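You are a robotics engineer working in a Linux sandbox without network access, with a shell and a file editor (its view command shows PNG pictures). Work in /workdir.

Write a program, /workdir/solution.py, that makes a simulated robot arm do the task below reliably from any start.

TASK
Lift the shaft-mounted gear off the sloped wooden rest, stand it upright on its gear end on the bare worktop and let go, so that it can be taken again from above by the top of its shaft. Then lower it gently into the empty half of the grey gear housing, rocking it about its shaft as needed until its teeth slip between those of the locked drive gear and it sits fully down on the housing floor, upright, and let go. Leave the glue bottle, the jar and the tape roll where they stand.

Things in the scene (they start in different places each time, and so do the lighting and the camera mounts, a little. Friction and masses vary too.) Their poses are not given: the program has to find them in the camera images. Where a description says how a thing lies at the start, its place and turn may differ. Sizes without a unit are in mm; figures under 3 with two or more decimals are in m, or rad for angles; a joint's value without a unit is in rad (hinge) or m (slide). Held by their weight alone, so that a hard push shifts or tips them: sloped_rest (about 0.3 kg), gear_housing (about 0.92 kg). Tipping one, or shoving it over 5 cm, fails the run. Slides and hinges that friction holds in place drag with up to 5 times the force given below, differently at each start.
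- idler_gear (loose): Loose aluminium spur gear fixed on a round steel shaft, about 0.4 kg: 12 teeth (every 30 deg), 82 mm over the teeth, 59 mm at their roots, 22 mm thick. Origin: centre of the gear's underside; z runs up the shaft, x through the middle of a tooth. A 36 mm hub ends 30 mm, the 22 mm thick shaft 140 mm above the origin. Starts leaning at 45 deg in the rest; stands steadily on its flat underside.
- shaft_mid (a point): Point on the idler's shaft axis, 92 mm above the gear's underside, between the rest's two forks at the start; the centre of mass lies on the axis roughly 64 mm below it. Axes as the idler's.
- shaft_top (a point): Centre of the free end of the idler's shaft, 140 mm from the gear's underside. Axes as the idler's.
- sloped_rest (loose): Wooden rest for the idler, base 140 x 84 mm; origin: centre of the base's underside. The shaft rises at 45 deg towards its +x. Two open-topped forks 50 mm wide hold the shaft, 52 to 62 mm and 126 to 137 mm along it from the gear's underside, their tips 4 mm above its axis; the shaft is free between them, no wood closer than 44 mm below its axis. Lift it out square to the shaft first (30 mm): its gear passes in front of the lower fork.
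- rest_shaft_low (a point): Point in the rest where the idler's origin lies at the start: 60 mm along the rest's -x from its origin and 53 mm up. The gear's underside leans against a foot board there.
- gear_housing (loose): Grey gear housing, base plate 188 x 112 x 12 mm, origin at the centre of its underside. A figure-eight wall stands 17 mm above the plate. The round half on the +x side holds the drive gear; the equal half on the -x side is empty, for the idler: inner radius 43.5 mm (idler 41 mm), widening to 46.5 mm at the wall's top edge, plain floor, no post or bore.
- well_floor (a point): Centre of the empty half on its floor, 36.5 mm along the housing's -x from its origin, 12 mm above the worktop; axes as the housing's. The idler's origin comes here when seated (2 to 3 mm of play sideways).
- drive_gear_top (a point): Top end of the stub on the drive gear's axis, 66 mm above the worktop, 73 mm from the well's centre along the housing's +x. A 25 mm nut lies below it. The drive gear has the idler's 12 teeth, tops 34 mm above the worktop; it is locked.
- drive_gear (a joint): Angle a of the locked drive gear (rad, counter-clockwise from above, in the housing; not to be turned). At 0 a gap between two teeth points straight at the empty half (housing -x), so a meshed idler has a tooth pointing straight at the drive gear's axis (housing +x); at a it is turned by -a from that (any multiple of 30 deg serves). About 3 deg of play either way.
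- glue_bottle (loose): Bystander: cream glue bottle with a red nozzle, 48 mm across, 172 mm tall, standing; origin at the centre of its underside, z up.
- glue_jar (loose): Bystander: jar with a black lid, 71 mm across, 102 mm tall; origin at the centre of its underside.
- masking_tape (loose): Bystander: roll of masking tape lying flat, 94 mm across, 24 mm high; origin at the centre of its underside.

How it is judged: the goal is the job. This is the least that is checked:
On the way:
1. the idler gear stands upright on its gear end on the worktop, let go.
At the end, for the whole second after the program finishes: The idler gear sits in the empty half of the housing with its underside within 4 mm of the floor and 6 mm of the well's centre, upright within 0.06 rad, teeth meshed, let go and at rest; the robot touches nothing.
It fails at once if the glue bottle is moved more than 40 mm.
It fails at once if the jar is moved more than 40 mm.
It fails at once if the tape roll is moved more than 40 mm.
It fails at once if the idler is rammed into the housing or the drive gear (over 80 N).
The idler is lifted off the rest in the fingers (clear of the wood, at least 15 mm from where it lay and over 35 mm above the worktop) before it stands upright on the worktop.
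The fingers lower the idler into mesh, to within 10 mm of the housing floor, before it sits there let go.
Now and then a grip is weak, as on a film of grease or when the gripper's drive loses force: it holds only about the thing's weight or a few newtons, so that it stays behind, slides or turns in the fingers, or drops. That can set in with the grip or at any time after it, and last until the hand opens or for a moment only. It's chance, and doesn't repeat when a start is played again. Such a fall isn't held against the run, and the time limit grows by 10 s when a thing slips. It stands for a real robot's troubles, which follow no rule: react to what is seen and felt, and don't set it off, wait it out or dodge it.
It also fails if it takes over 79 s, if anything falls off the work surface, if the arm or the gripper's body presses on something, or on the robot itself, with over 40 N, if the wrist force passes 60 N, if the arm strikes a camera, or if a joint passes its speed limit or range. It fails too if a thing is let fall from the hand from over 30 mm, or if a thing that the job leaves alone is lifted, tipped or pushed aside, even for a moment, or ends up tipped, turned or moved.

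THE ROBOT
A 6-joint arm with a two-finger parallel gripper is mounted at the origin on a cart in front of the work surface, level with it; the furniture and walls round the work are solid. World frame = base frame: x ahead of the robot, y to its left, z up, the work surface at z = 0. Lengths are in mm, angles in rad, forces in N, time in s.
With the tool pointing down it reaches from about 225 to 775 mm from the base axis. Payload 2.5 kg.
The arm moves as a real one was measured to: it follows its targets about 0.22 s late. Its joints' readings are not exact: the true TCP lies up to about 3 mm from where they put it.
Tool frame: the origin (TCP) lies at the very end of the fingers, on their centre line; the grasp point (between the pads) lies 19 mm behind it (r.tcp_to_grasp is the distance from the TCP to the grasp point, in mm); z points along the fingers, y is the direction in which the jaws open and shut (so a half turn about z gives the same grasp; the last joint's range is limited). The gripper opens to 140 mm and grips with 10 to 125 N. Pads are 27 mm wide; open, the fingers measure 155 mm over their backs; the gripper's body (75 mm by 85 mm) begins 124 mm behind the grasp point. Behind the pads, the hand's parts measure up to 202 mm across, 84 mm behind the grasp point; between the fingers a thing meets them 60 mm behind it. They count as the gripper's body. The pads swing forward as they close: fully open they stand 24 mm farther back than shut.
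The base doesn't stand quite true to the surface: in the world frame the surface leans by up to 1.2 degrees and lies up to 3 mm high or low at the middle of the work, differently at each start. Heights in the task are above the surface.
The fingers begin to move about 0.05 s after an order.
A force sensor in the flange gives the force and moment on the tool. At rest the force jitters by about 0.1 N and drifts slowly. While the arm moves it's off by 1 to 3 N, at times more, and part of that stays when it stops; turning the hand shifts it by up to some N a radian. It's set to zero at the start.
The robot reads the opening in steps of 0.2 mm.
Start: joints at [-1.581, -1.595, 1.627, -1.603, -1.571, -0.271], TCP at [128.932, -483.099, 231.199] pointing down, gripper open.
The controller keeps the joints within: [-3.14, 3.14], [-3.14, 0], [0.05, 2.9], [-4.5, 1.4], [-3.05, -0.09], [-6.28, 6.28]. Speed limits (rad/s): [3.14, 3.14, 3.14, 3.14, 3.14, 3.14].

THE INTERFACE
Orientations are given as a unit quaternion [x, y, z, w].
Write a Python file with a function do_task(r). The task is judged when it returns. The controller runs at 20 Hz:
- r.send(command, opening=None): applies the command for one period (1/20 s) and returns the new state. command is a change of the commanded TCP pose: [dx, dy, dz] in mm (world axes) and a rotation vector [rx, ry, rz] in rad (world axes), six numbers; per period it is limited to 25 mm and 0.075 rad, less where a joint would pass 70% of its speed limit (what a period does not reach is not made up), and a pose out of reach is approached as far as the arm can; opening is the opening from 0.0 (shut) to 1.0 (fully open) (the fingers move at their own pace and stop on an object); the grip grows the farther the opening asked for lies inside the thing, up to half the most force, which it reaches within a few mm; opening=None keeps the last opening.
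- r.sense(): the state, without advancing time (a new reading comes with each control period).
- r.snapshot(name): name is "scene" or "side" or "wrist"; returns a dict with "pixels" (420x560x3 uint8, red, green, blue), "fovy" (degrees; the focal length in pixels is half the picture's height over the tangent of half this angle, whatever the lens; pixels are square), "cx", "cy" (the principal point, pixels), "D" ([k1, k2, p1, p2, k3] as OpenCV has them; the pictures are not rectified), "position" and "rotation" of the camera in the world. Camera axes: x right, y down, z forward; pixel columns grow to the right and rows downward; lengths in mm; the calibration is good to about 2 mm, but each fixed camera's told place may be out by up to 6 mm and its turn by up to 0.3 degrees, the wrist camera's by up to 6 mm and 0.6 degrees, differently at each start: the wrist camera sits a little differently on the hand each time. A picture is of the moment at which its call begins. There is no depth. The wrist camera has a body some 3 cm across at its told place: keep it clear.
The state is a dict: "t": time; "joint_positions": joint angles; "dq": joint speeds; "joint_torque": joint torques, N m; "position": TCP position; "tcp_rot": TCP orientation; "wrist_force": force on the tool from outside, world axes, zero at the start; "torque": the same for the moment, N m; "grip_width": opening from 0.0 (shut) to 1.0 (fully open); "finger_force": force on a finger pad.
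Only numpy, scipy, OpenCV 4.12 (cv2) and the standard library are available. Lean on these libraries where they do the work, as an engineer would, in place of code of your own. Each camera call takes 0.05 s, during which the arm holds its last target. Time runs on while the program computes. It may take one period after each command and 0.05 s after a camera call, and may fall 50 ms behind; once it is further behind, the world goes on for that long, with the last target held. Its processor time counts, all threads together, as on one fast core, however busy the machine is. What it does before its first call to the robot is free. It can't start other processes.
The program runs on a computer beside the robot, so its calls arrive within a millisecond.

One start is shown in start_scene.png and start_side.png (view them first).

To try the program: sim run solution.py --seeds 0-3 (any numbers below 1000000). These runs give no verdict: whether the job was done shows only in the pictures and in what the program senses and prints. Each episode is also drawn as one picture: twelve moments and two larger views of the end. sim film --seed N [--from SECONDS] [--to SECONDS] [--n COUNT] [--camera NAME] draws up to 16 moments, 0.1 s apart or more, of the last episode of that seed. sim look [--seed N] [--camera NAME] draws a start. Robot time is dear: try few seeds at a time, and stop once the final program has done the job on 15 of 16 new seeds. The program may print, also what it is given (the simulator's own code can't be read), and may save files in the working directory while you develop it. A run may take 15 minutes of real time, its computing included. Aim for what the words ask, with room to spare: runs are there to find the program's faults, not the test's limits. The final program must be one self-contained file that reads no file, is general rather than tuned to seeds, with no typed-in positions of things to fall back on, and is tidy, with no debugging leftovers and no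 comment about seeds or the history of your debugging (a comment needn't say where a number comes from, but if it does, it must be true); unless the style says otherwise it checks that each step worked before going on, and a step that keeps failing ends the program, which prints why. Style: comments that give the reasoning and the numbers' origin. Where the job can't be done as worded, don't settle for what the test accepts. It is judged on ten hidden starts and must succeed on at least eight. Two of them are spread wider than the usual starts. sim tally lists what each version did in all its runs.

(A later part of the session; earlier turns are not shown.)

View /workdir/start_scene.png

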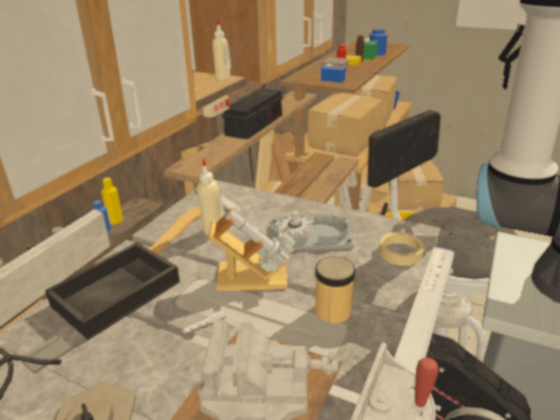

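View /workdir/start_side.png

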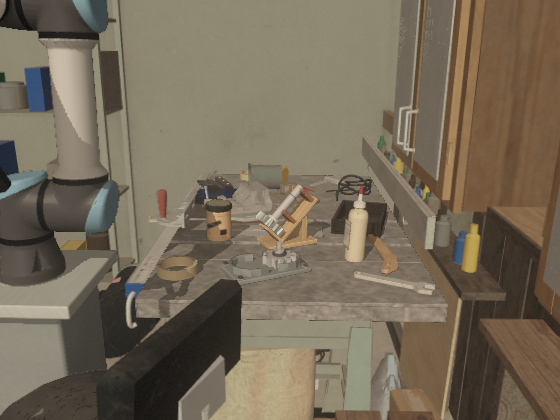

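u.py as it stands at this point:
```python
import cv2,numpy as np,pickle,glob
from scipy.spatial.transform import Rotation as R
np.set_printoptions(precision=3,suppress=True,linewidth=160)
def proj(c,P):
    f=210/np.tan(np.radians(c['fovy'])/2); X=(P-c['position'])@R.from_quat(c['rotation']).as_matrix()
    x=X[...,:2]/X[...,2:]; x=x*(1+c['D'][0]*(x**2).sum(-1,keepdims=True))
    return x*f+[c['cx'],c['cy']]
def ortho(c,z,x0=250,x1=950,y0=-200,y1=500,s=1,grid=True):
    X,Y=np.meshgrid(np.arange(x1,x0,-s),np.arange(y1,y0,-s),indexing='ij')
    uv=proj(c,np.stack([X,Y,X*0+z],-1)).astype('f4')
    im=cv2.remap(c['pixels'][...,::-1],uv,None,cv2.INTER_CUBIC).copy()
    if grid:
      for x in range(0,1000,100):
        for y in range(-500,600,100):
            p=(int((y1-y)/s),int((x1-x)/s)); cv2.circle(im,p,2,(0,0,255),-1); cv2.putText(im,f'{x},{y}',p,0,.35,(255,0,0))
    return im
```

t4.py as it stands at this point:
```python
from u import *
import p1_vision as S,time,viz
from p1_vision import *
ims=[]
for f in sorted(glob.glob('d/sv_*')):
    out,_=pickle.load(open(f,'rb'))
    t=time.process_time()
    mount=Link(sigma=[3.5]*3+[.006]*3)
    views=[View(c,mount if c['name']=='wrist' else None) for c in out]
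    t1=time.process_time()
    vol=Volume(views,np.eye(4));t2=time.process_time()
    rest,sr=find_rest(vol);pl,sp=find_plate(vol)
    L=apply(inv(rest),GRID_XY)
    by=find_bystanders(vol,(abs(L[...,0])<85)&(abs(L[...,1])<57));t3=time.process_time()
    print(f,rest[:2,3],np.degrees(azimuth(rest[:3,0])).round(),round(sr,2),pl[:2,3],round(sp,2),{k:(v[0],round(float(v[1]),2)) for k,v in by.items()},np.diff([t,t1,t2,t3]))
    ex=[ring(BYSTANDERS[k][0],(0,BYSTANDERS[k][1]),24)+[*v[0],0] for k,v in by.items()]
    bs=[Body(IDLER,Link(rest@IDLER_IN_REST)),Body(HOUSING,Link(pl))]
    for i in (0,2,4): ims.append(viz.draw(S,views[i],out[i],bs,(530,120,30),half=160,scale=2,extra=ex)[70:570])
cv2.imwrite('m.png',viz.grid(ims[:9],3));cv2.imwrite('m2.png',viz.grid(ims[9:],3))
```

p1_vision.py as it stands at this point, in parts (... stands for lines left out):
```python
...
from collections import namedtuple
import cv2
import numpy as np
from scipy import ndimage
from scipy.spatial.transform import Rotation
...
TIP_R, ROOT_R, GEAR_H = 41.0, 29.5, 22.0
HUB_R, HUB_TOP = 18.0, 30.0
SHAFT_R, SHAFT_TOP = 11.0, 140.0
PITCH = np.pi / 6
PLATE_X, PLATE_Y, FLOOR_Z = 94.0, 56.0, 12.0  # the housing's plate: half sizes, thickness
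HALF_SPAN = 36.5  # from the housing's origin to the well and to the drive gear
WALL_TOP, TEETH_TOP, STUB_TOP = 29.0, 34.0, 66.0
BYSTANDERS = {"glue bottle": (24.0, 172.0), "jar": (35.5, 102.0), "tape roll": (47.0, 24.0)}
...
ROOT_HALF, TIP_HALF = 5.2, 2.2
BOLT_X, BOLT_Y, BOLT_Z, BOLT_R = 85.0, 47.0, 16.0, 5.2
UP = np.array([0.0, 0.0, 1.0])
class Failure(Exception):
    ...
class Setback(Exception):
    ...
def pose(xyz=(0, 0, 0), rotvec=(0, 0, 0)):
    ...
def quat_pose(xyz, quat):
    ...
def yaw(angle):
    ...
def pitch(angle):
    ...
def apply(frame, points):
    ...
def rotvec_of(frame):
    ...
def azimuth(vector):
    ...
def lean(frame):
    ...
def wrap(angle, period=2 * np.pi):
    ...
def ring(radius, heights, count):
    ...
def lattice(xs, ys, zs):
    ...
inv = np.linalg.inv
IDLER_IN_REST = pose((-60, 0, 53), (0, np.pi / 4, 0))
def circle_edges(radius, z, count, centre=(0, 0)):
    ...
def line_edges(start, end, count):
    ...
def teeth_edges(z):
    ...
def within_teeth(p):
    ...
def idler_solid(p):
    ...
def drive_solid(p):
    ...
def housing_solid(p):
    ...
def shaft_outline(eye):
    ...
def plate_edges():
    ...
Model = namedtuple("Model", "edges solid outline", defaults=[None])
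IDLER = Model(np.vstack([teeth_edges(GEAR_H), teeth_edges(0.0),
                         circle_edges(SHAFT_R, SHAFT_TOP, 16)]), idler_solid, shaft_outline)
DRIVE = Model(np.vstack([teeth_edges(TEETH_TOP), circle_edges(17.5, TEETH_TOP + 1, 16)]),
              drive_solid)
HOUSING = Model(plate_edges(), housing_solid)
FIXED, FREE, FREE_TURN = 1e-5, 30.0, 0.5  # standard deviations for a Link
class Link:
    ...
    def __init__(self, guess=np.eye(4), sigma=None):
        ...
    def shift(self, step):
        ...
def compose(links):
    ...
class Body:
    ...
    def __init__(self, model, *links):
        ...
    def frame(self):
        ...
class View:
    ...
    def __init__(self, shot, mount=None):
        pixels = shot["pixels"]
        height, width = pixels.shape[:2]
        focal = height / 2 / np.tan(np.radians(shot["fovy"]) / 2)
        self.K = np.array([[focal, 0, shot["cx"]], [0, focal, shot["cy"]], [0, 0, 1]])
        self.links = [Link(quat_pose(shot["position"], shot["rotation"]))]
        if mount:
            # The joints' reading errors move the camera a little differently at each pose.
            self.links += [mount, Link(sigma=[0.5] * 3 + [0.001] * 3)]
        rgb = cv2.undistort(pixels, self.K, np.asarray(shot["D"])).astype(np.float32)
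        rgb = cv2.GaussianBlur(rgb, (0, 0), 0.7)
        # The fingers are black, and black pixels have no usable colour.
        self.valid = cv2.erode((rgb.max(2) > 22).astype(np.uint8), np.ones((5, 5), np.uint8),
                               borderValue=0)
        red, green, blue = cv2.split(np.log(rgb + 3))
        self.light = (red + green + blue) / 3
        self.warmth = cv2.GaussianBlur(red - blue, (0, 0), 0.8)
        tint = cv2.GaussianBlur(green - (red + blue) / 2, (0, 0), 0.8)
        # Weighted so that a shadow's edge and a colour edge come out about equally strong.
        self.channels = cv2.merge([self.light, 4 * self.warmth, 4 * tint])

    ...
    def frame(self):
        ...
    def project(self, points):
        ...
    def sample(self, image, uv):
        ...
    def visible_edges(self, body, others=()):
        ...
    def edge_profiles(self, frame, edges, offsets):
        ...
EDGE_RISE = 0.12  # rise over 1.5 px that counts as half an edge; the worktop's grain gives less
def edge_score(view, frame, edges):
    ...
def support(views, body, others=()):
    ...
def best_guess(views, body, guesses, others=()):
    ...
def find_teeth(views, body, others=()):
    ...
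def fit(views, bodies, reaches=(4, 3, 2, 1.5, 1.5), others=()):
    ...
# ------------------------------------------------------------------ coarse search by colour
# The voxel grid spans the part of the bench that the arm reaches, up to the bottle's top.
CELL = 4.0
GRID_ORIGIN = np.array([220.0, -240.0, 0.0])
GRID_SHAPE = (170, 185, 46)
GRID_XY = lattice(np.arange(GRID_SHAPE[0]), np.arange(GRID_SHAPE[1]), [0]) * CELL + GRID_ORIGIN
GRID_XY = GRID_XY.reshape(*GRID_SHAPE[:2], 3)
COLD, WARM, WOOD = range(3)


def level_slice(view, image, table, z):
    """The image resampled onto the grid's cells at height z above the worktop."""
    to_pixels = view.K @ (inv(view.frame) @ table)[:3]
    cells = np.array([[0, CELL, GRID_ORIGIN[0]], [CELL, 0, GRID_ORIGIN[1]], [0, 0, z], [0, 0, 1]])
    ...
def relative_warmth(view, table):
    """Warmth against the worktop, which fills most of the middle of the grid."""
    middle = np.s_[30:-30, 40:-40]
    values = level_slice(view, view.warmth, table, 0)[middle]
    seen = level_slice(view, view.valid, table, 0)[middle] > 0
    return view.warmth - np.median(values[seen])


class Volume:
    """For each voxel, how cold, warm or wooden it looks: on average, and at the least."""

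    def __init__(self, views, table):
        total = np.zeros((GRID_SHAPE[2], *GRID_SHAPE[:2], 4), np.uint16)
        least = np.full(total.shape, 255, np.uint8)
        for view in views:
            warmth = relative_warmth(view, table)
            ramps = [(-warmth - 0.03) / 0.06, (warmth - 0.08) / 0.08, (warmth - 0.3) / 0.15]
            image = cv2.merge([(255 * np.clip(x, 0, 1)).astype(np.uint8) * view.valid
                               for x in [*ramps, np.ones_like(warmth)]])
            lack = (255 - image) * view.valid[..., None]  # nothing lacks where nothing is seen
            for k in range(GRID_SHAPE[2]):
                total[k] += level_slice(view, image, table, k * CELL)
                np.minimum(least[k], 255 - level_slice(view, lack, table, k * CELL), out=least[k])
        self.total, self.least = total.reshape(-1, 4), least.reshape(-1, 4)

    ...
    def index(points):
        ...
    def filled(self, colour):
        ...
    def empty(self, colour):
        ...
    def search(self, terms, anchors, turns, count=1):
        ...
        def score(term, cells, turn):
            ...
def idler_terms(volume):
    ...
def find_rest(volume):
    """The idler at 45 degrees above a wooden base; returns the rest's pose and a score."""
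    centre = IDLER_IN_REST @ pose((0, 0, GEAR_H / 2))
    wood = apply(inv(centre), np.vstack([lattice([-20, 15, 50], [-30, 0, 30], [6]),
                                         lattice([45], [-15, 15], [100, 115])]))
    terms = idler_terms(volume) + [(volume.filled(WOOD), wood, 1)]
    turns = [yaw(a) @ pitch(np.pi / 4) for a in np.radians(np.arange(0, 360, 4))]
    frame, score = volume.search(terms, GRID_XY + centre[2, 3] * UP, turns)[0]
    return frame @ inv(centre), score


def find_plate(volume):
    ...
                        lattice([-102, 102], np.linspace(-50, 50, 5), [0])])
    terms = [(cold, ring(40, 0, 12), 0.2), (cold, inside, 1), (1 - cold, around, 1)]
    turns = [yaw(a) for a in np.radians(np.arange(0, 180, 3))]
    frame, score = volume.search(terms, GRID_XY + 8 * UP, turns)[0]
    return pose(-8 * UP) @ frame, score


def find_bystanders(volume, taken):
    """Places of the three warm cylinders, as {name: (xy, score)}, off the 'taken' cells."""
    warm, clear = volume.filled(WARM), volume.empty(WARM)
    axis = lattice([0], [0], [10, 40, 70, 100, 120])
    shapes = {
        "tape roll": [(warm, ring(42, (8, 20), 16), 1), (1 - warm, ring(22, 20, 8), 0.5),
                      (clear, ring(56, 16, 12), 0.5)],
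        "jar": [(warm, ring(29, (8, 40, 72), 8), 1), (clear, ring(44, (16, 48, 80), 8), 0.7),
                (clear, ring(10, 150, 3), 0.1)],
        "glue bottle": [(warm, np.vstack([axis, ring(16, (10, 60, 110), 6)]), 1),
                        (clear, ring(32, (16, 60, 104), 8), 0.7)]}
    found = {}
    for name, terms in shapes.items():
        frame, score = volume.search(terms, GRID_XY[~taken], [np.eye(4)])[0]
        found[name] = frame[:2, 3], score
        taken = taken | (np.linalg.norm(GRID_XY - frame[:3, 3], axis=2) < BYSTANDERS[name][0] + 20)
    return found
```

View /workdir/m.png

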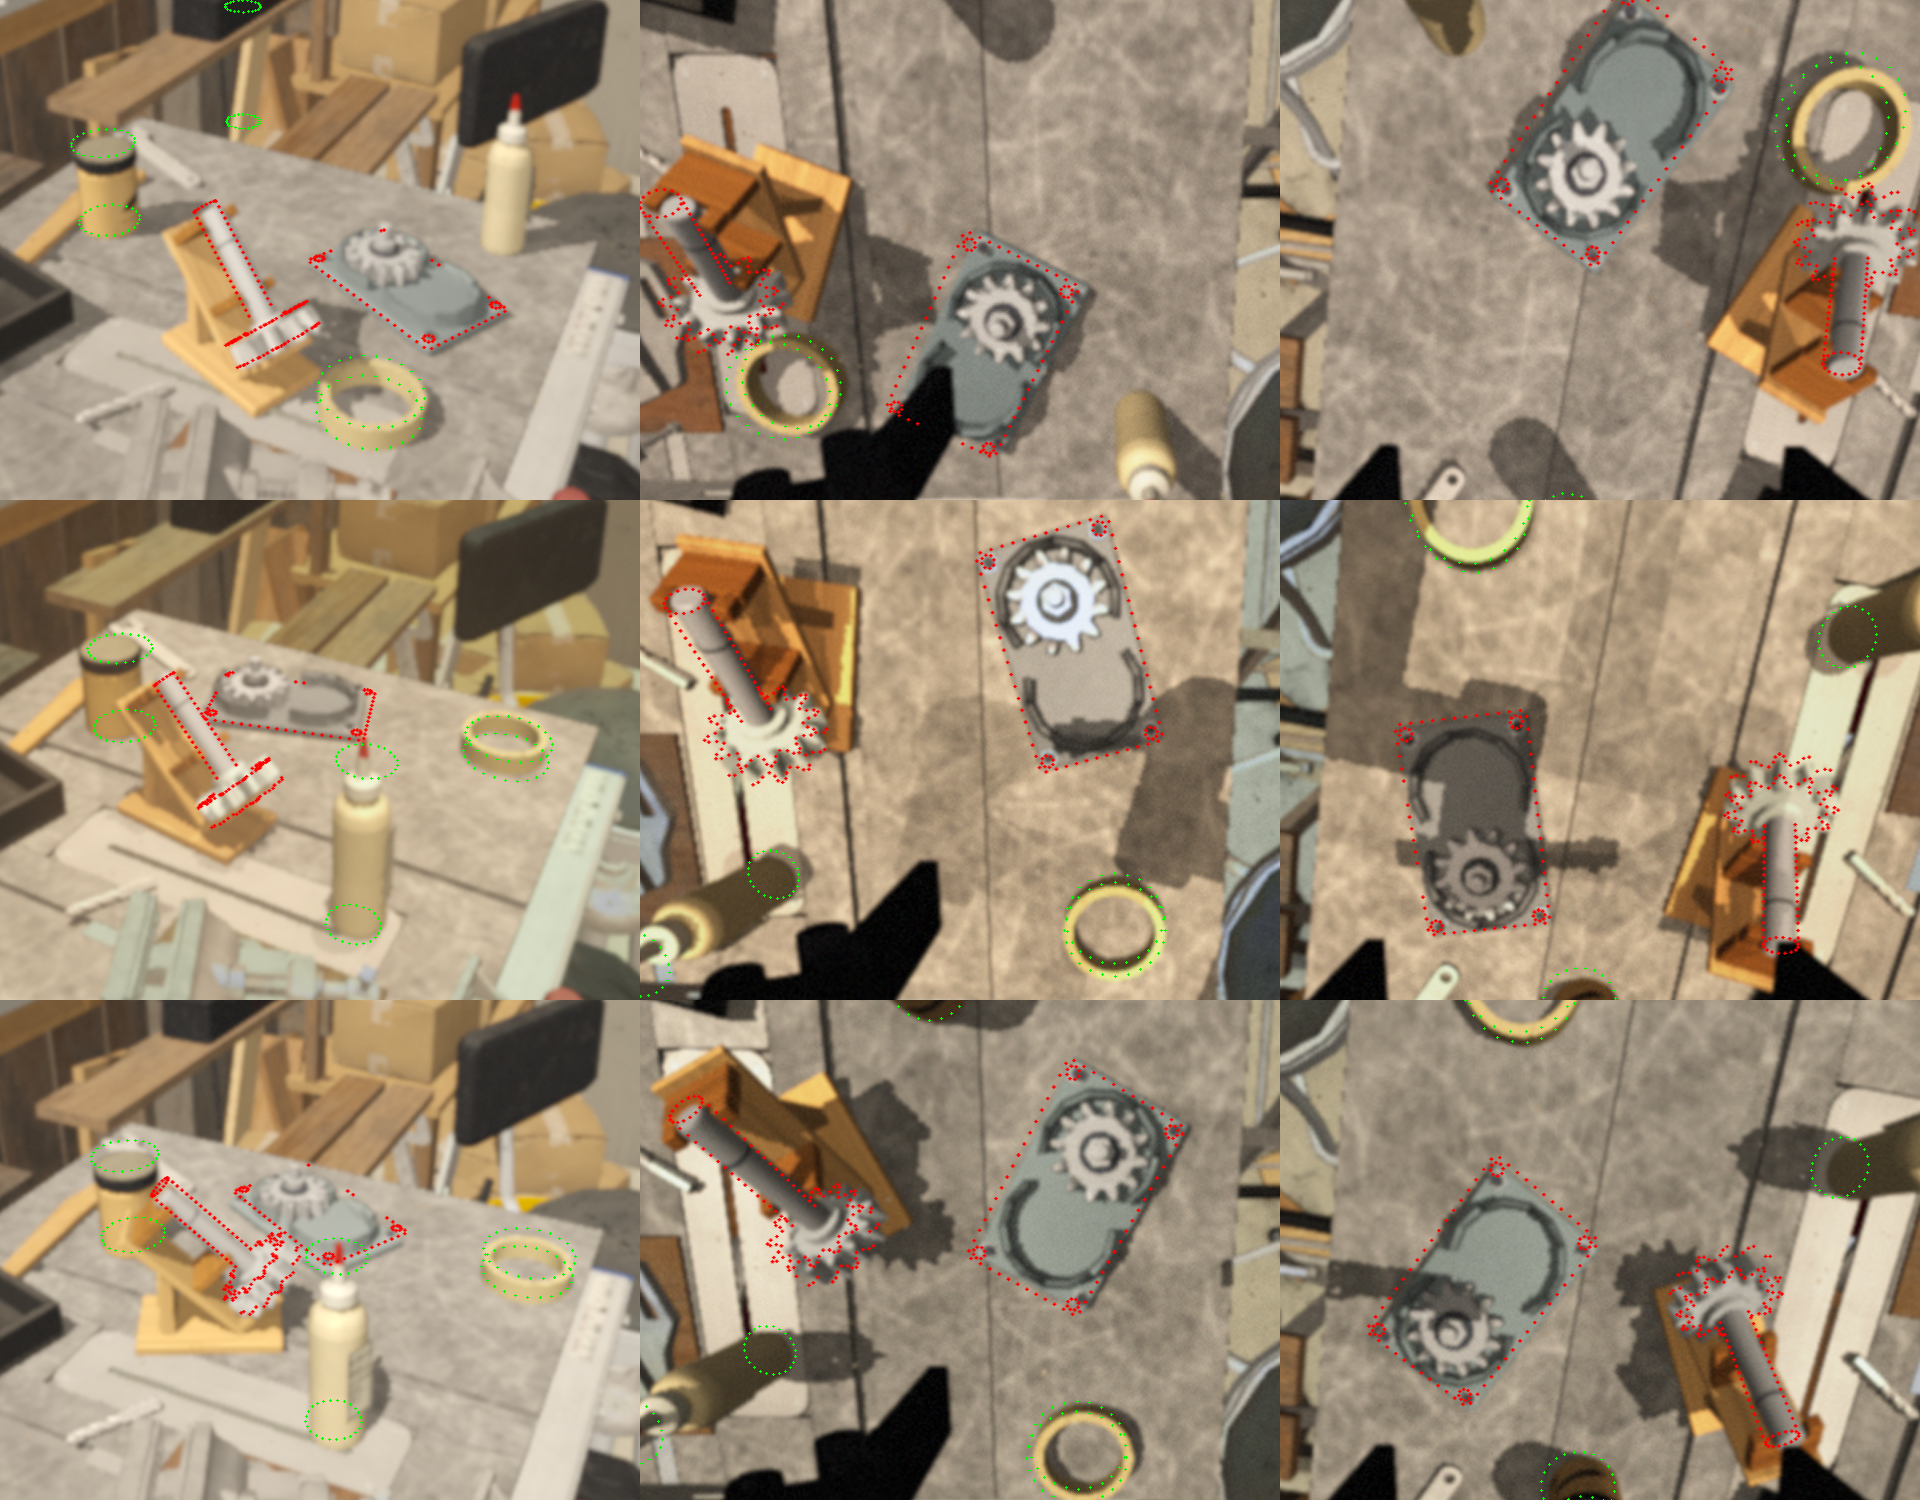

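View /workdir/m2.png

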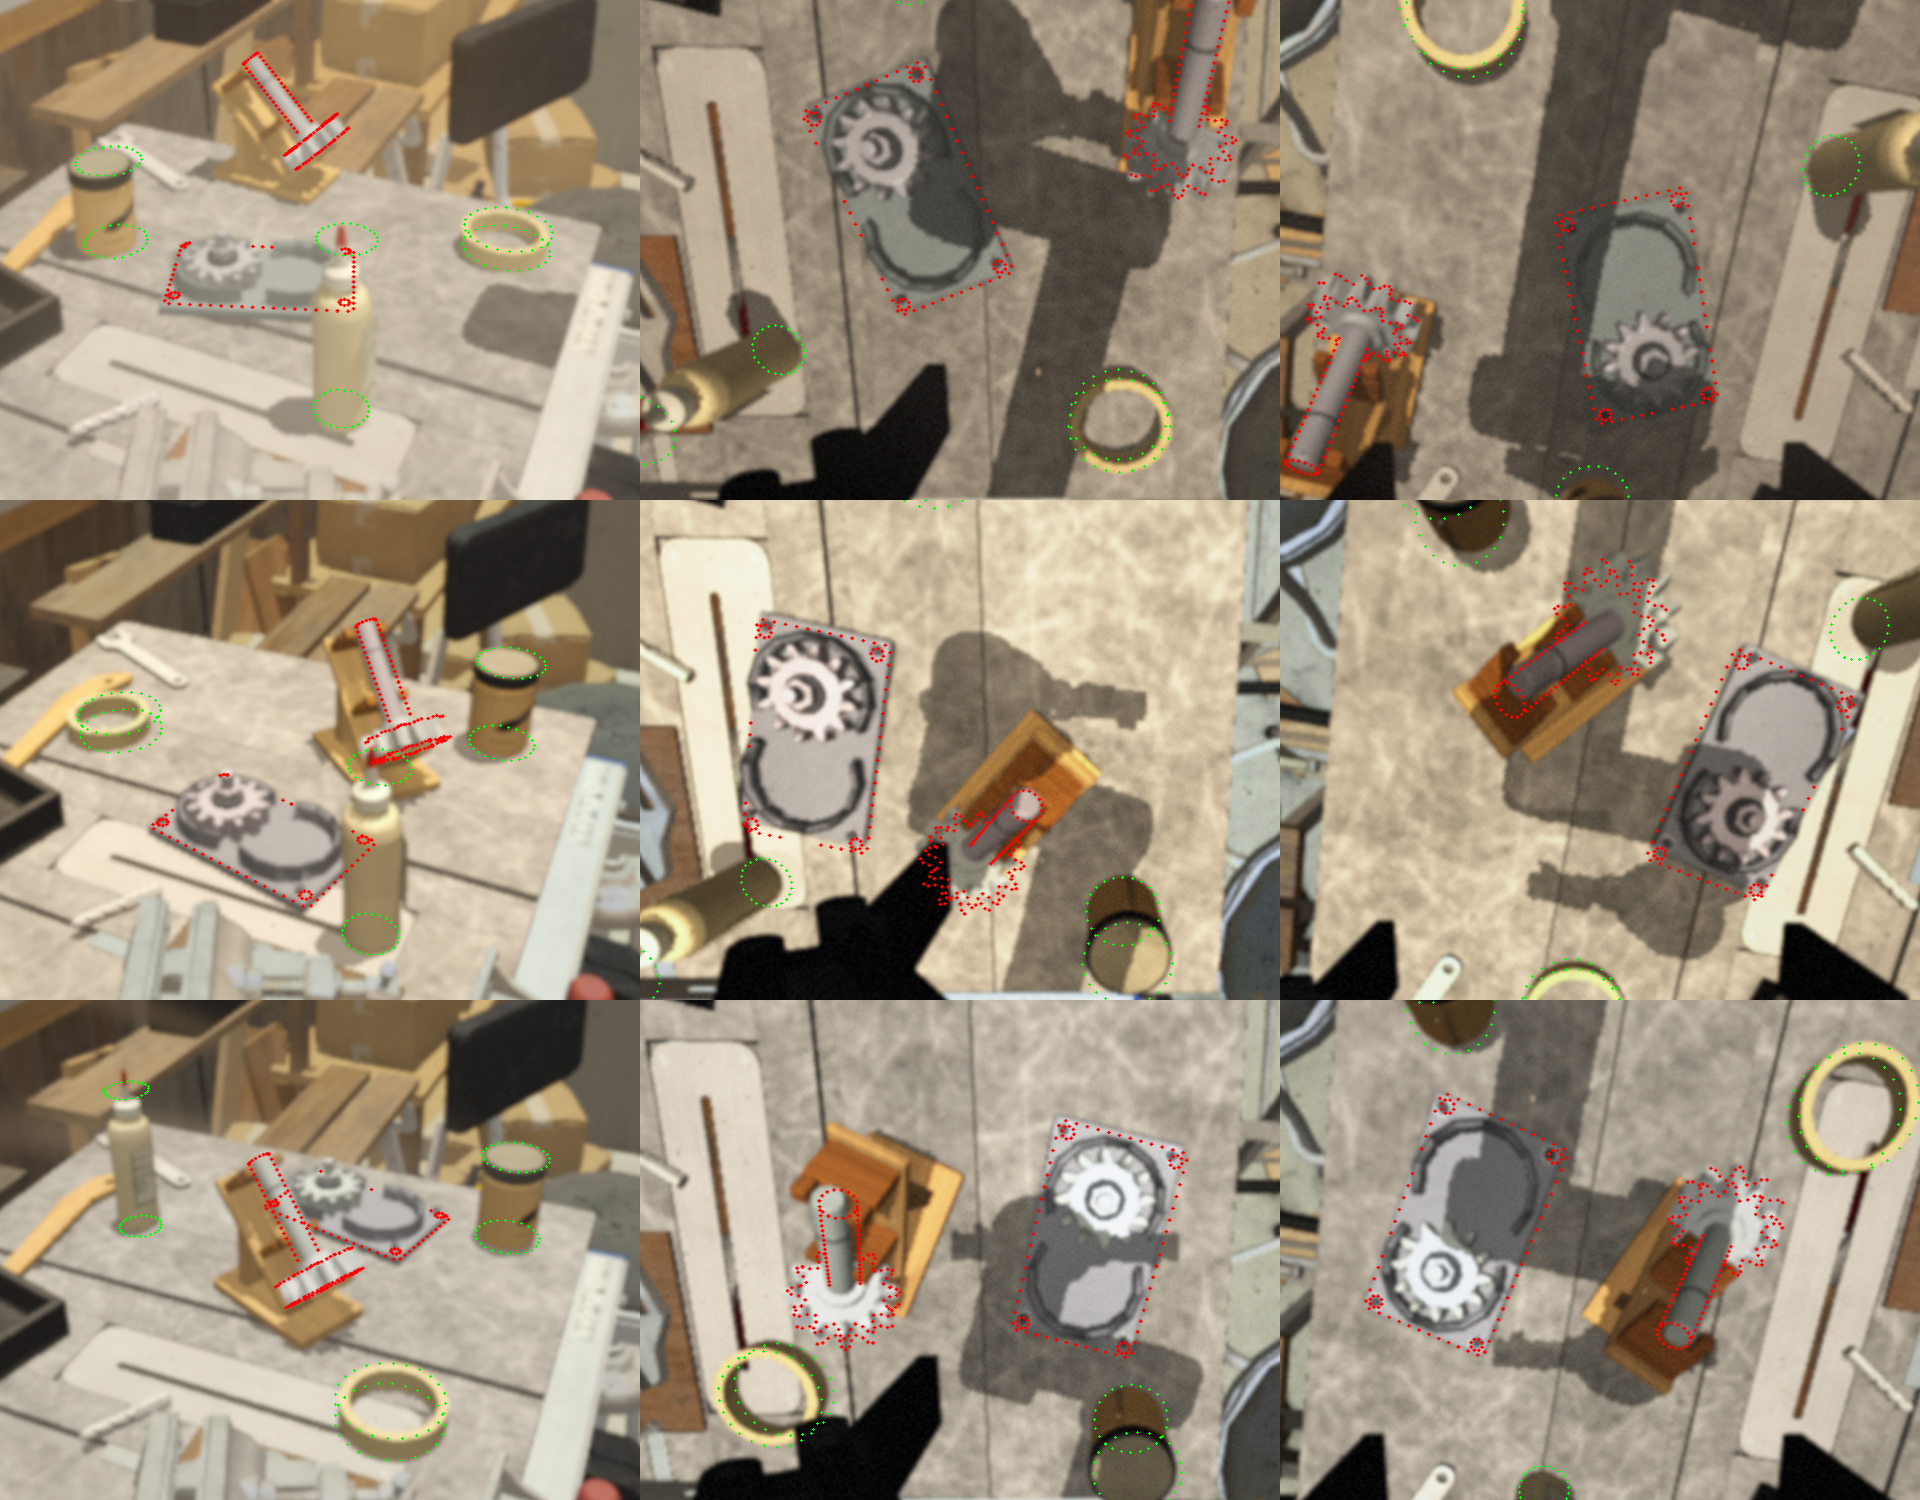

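```bash
cd /workdir; python3 - <<'E'
s=open('p1_vision.py').read()
s=s.replace("""        tint = cv2.GaussianBlur(green - (red + blue) / 2, (0, 0), 0.8)
""","""        self.tint = cv2.GaussianBlur(green - (red + blue) / 2, (0, 0), 0.8)
""").replace("4 * tint]","4 * self.tint]")
s=s.replace("COLD, WARM, WOOD = range(3)","COLD, WARM, RED = range(3)")
s=s.replace("how cold, warm or wooden it looks","how cold, warm or red it looks")
s=s.replace("""            ramps = [(-warmth - 0.03) / 0.06, (warmth - 0.08) / 0.08, (warmth - 0.3) / 0.15]
""","""            # The bottle's nozzle is thinner than the cameras are accurate, so red is spread.
            redness = cv2.dilate(np.minimum(-view.tint - 0.1, warmth - 0.4) * view.valid,
                                 np.ones((9, 9), np.uint8))
            ramps = [(-warmth - 0.03) / 0.06, (warmth - 0.08) / 0.08, redness / 0.1]
""")
s=s.replace("volume.filled(WOOD)","volume.filled(WARM)")
a=s.index("def find_bystanders")
s=s[:a]+'''def find_bystanders(volume, allowed):
    """Places of the three warm cylinders among the allowed cells, as {name: (xy, score)}."""
    warm, clear = volume.filled(WARM), volume.empty(WARM)
    shapes = {
        "glue bottle": [(warm, ring(14, (10, 45, 80, 110), 5), 1),
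                        (clear, ring(32, (16, 60, 104), 8), 0.7),
                        (volume.filled(RED), np.array([[0, 0, 160.0]]), 0.4)],
        "jar": [(warm, ring(29, (8, 40, 72), 8), 1), (clear, ring(44, (16, 48, 80), 8), 0.7),
                (1 - warm, ring(15, 140, 4), 0.2)],
        "tape roll": [(warm, ring(42, (8, 20), 16), 1), (1 - warm, ring(22, 20, 8), 0.5),
                      (clear, ring(56, 16, 12), 0.5)]}
    found = {}
    for name, terms in shapes.items():
        frame, score = volume.search(terms, GRID_XY[allowed], [np.eye(4)])[0]
        found[name] = frame[:2, 3], score
        distance = np.linalg.norm(GRID_XY - frame[:3, 3], axis=2)
        allowed = allowed & (distance > BYSTANDERS[name][0] + 20)
    return found


def bare_worktop(views, table):
    """Cells that have the worktop's colour and whose grain two views see at its height."""
    def mean(image):
        return cv2.GaussianBlur(image, (0, 0), 2.5)

    grains, plain = [], []
    for view in views:
        light = level_slice(view, cv2.GaussianBlur(view.light, (0, 0), 0.8), table, 0)
        warmth = level_slice(view, relative_warmth(view, table), table, 0)
        seen = level_slice(view, view.valid, table, 0) > 0
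        # Clipped, or one shadow's edge would outweigh all the grain near it.
        grains.append(np.clip(light - cv2.medianBlur(light, 5), -0.04, 0.04) * seen)
        plain.append(seen & (np.abs(warmth) < 0.06))
    bare = np.zeros(GRID_SHAPE[:2], bool)
    for i, a in enumerate(grains):
        for j, b in enumerate(grains[:i]):
            match = mean(a * b) / np.sqrt(mean(a * a) * mean(b * b) + 1e-9)
            bare |= (match > 0.5) & plain[i] & plain[j]
    return bare
'''
open('p1_vision.py','w').write(s)
E
cat > t4.py <<'E'
from u import *
import p1_vision as S,time,viz
from p1_vision import *
ims=[];ms=[]
for f in sorted(glob.glob('d/sv_*')):
    out,_=pickle.load(open(f,'rb'))
    mount=Link(sigma=[3.5]*3+[.006]*3)
    views=[View(c,mount if c['name']=='wrist' else None) for c in out]
    vol=Volume(views,np.eye(4))
    rest,sr=find_rest(vol);pl,sp=find_plate(vol)
    L=apply(inv(rest),GRID_XY)
    by=find_bystanders(vol,~((abs(L[...,0])<85)&(abs(L[...,1])<57)))
    t=time.process_time()
    tab=[Link(pose((550,100,0)),[FIXED,FIXED,2,.012,.012,FIXED]),Link(pose((-550,-100,0)))]
    PL=[FREE,FREE,FIXED,FIXED,FIXED,FREE_TURN]
    H=Link(pl,PL); hb=Body(HOUSING,*tab,H)
    G=Body(IDLER,*tab,Link(rest,PL),Link(IDLER_IN_REST,[.5,.5,.5,.01,.01,FREE_TURN]))
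    W=views[2:]
    fit(W,[hb,G],(6,5,4,3))
    sc=[]
    for fl in (0,np.pi):
        d=Body(DRIVE,*tab,Link(H.value@yaw(fl)),Link(pose((HALF_SPAN,0,0)),[FIXED]*5+[FREE_TURN]));find_teeth(W,d);sc.append((support(W,d),fl,d))
    _,fl,d=max(sc,key=lambda x:x[0]);H=Link(H.value@yaw(fl),PL);hb.links[-1]=d.links[-2]=H
    find_teeth(W,G)
    fit(W,[hb,d,G],(3,2,2,1.5,1.5,1.5))
    t1=time.process_time()
    print(f,{k:(v[0],round(float(v[1]),2)) for k,v in by.items()},round(t1-t,2))
    print('  flip',[round(x[0],2) for x in sc],'mount',mount.offset*[1,1,1,57,57,57],'table',tab[0].offset[2:5]*[1,57,57],'sup',np.array([support(W,b) for b in (hb,d,G)]),G.links[-1].offset)
    ex=[apply(compose(tab),ring(BYSTANDERS[k][0],(0,BYSTANDERS[k][1]),24)+[*v[0],0]) for k,v in by.items()]
    for i in (2,4):
      for b in (hb,G): ims.append(viz.draw(S,views[i],out[i],[hb,d,G],apply(b.frame,np.array([0,0,50*(b is G)])),half=60,scale=4,extra=ex))
    b=bare_worktop(W,compose(tab))
    im=level_slice(views[4],out[4]['pixels'][...,::-1].copy(),compose(tab),0); im[b,1]=200
    ms.append(cv2.resize(im[::-1,::-1],None,fx=3,fy=3,interpolation=0))
cv2.imwrite('m.png',viz.grid(ims[:16],4));cv2.imwrite('m2.png',viz.grid(ms,3))
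E
python3 t4.py
```

View /workdir/m.png

View /workdir/m2.png

```text
d/sv_191576.pkl {'glue bottle': (array([376., -32.]), 0.76), 'jar': (array([796., 140.]), 0.83), 'tape roll': (array([400., 296.]), 0.8)} 1.0
  flip [np.float64(0.17), np.float64(0.75)] mount [-3.542 -2.693 -3.415  0.064 -0.21  -0.718] table [-0.885 -0.149 -0.833] sup [0.697 0.758 0.733] [-0.03  -0.001  0.03   0.     0.001  0.001]
d/sv_198138.pkl {'glue bottle': (array([404., 316.]), 0.81), 'jar': (array([768., 144.]), 0.81), 'tape roll': (array([360., -12.]), 0.77)} 1.37
  flip [np.float64(0.68), np.float64(0.18)] mount [-0.84  -0.53  -0.046  0.023  0.051 -0.74 ] table [0.026 0.307 0.501] sup [0.706 0.733 0.633] [-0.072 -0.001  0.074  0.    -0.005  0.016]
d/sv_202124.pkl {'glue bottle': (array([428., 316.]), 0.8), 'jar': (array([748., 140.]), 0.87), 'tape roll': (array([332.,  24.]), 0.81)} 1.36
  flip [np.float64(0.18), np.float64(0.65)] mount [-2.541 -1.267 -0.314  0.193 -0.052 -0.707] table [-0.007  1.561  0.302] sup [0.687 0.692 0.664] [-0.187 -0.023  0.184 -0.    -0.     0.037]
d/sv_209198.pkl {'glue bottle': (array([432., 308.]), 0.84), 'jar': (array([764., 156.]), 0.81), 'tape roll': (array([364., -16.]), 0.84)} 1.29
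  flip [np.float64(0.57), np.float64(0.18)] mount [-2.054 -1.664 -1.218 -0.134  0.193 -0.561] table [-0.256 -0.306 -0.235] sup [0.656 0.589 0.423] [-0.015  0.     0.015 -0.    -0.003 -0.009]
d/sv_215976.pkl {'glue bottle': (array([396., 332.]), 0.75), 'jar': (array([368., -20.]), 0.86), 'tape roll': (array([772., 136.]), 0.7)} 1.27
  flip [np.float64(0.23), np.float64(0.69)] mount [-2.954  4.697 -1.307 -0.173  0.112 -0.771] table [-0.78   0.035  0.098] sup [0.688 0.697 0.678] [-0.017  0.     0.018  0.     0.002 -0.019]
d/sv_217444.pkl {'glue bottle': (array([768., 108.]), 0.74), 'jar': (array([360., -28.]), 0.86), 'tape roll': (array([392., 304.]), 0.87)} 1.13
  flip [np.float64(0.18), np.float64(0.58)] mount [-1.505  1.62   2.382 -0.056  0.367 -0.629] table [ 0.634  0.21  -0.123] sup [0.676 0.614 0.65 ] [-0.009  0.     0.009 -0.     0.002  0.026]
```

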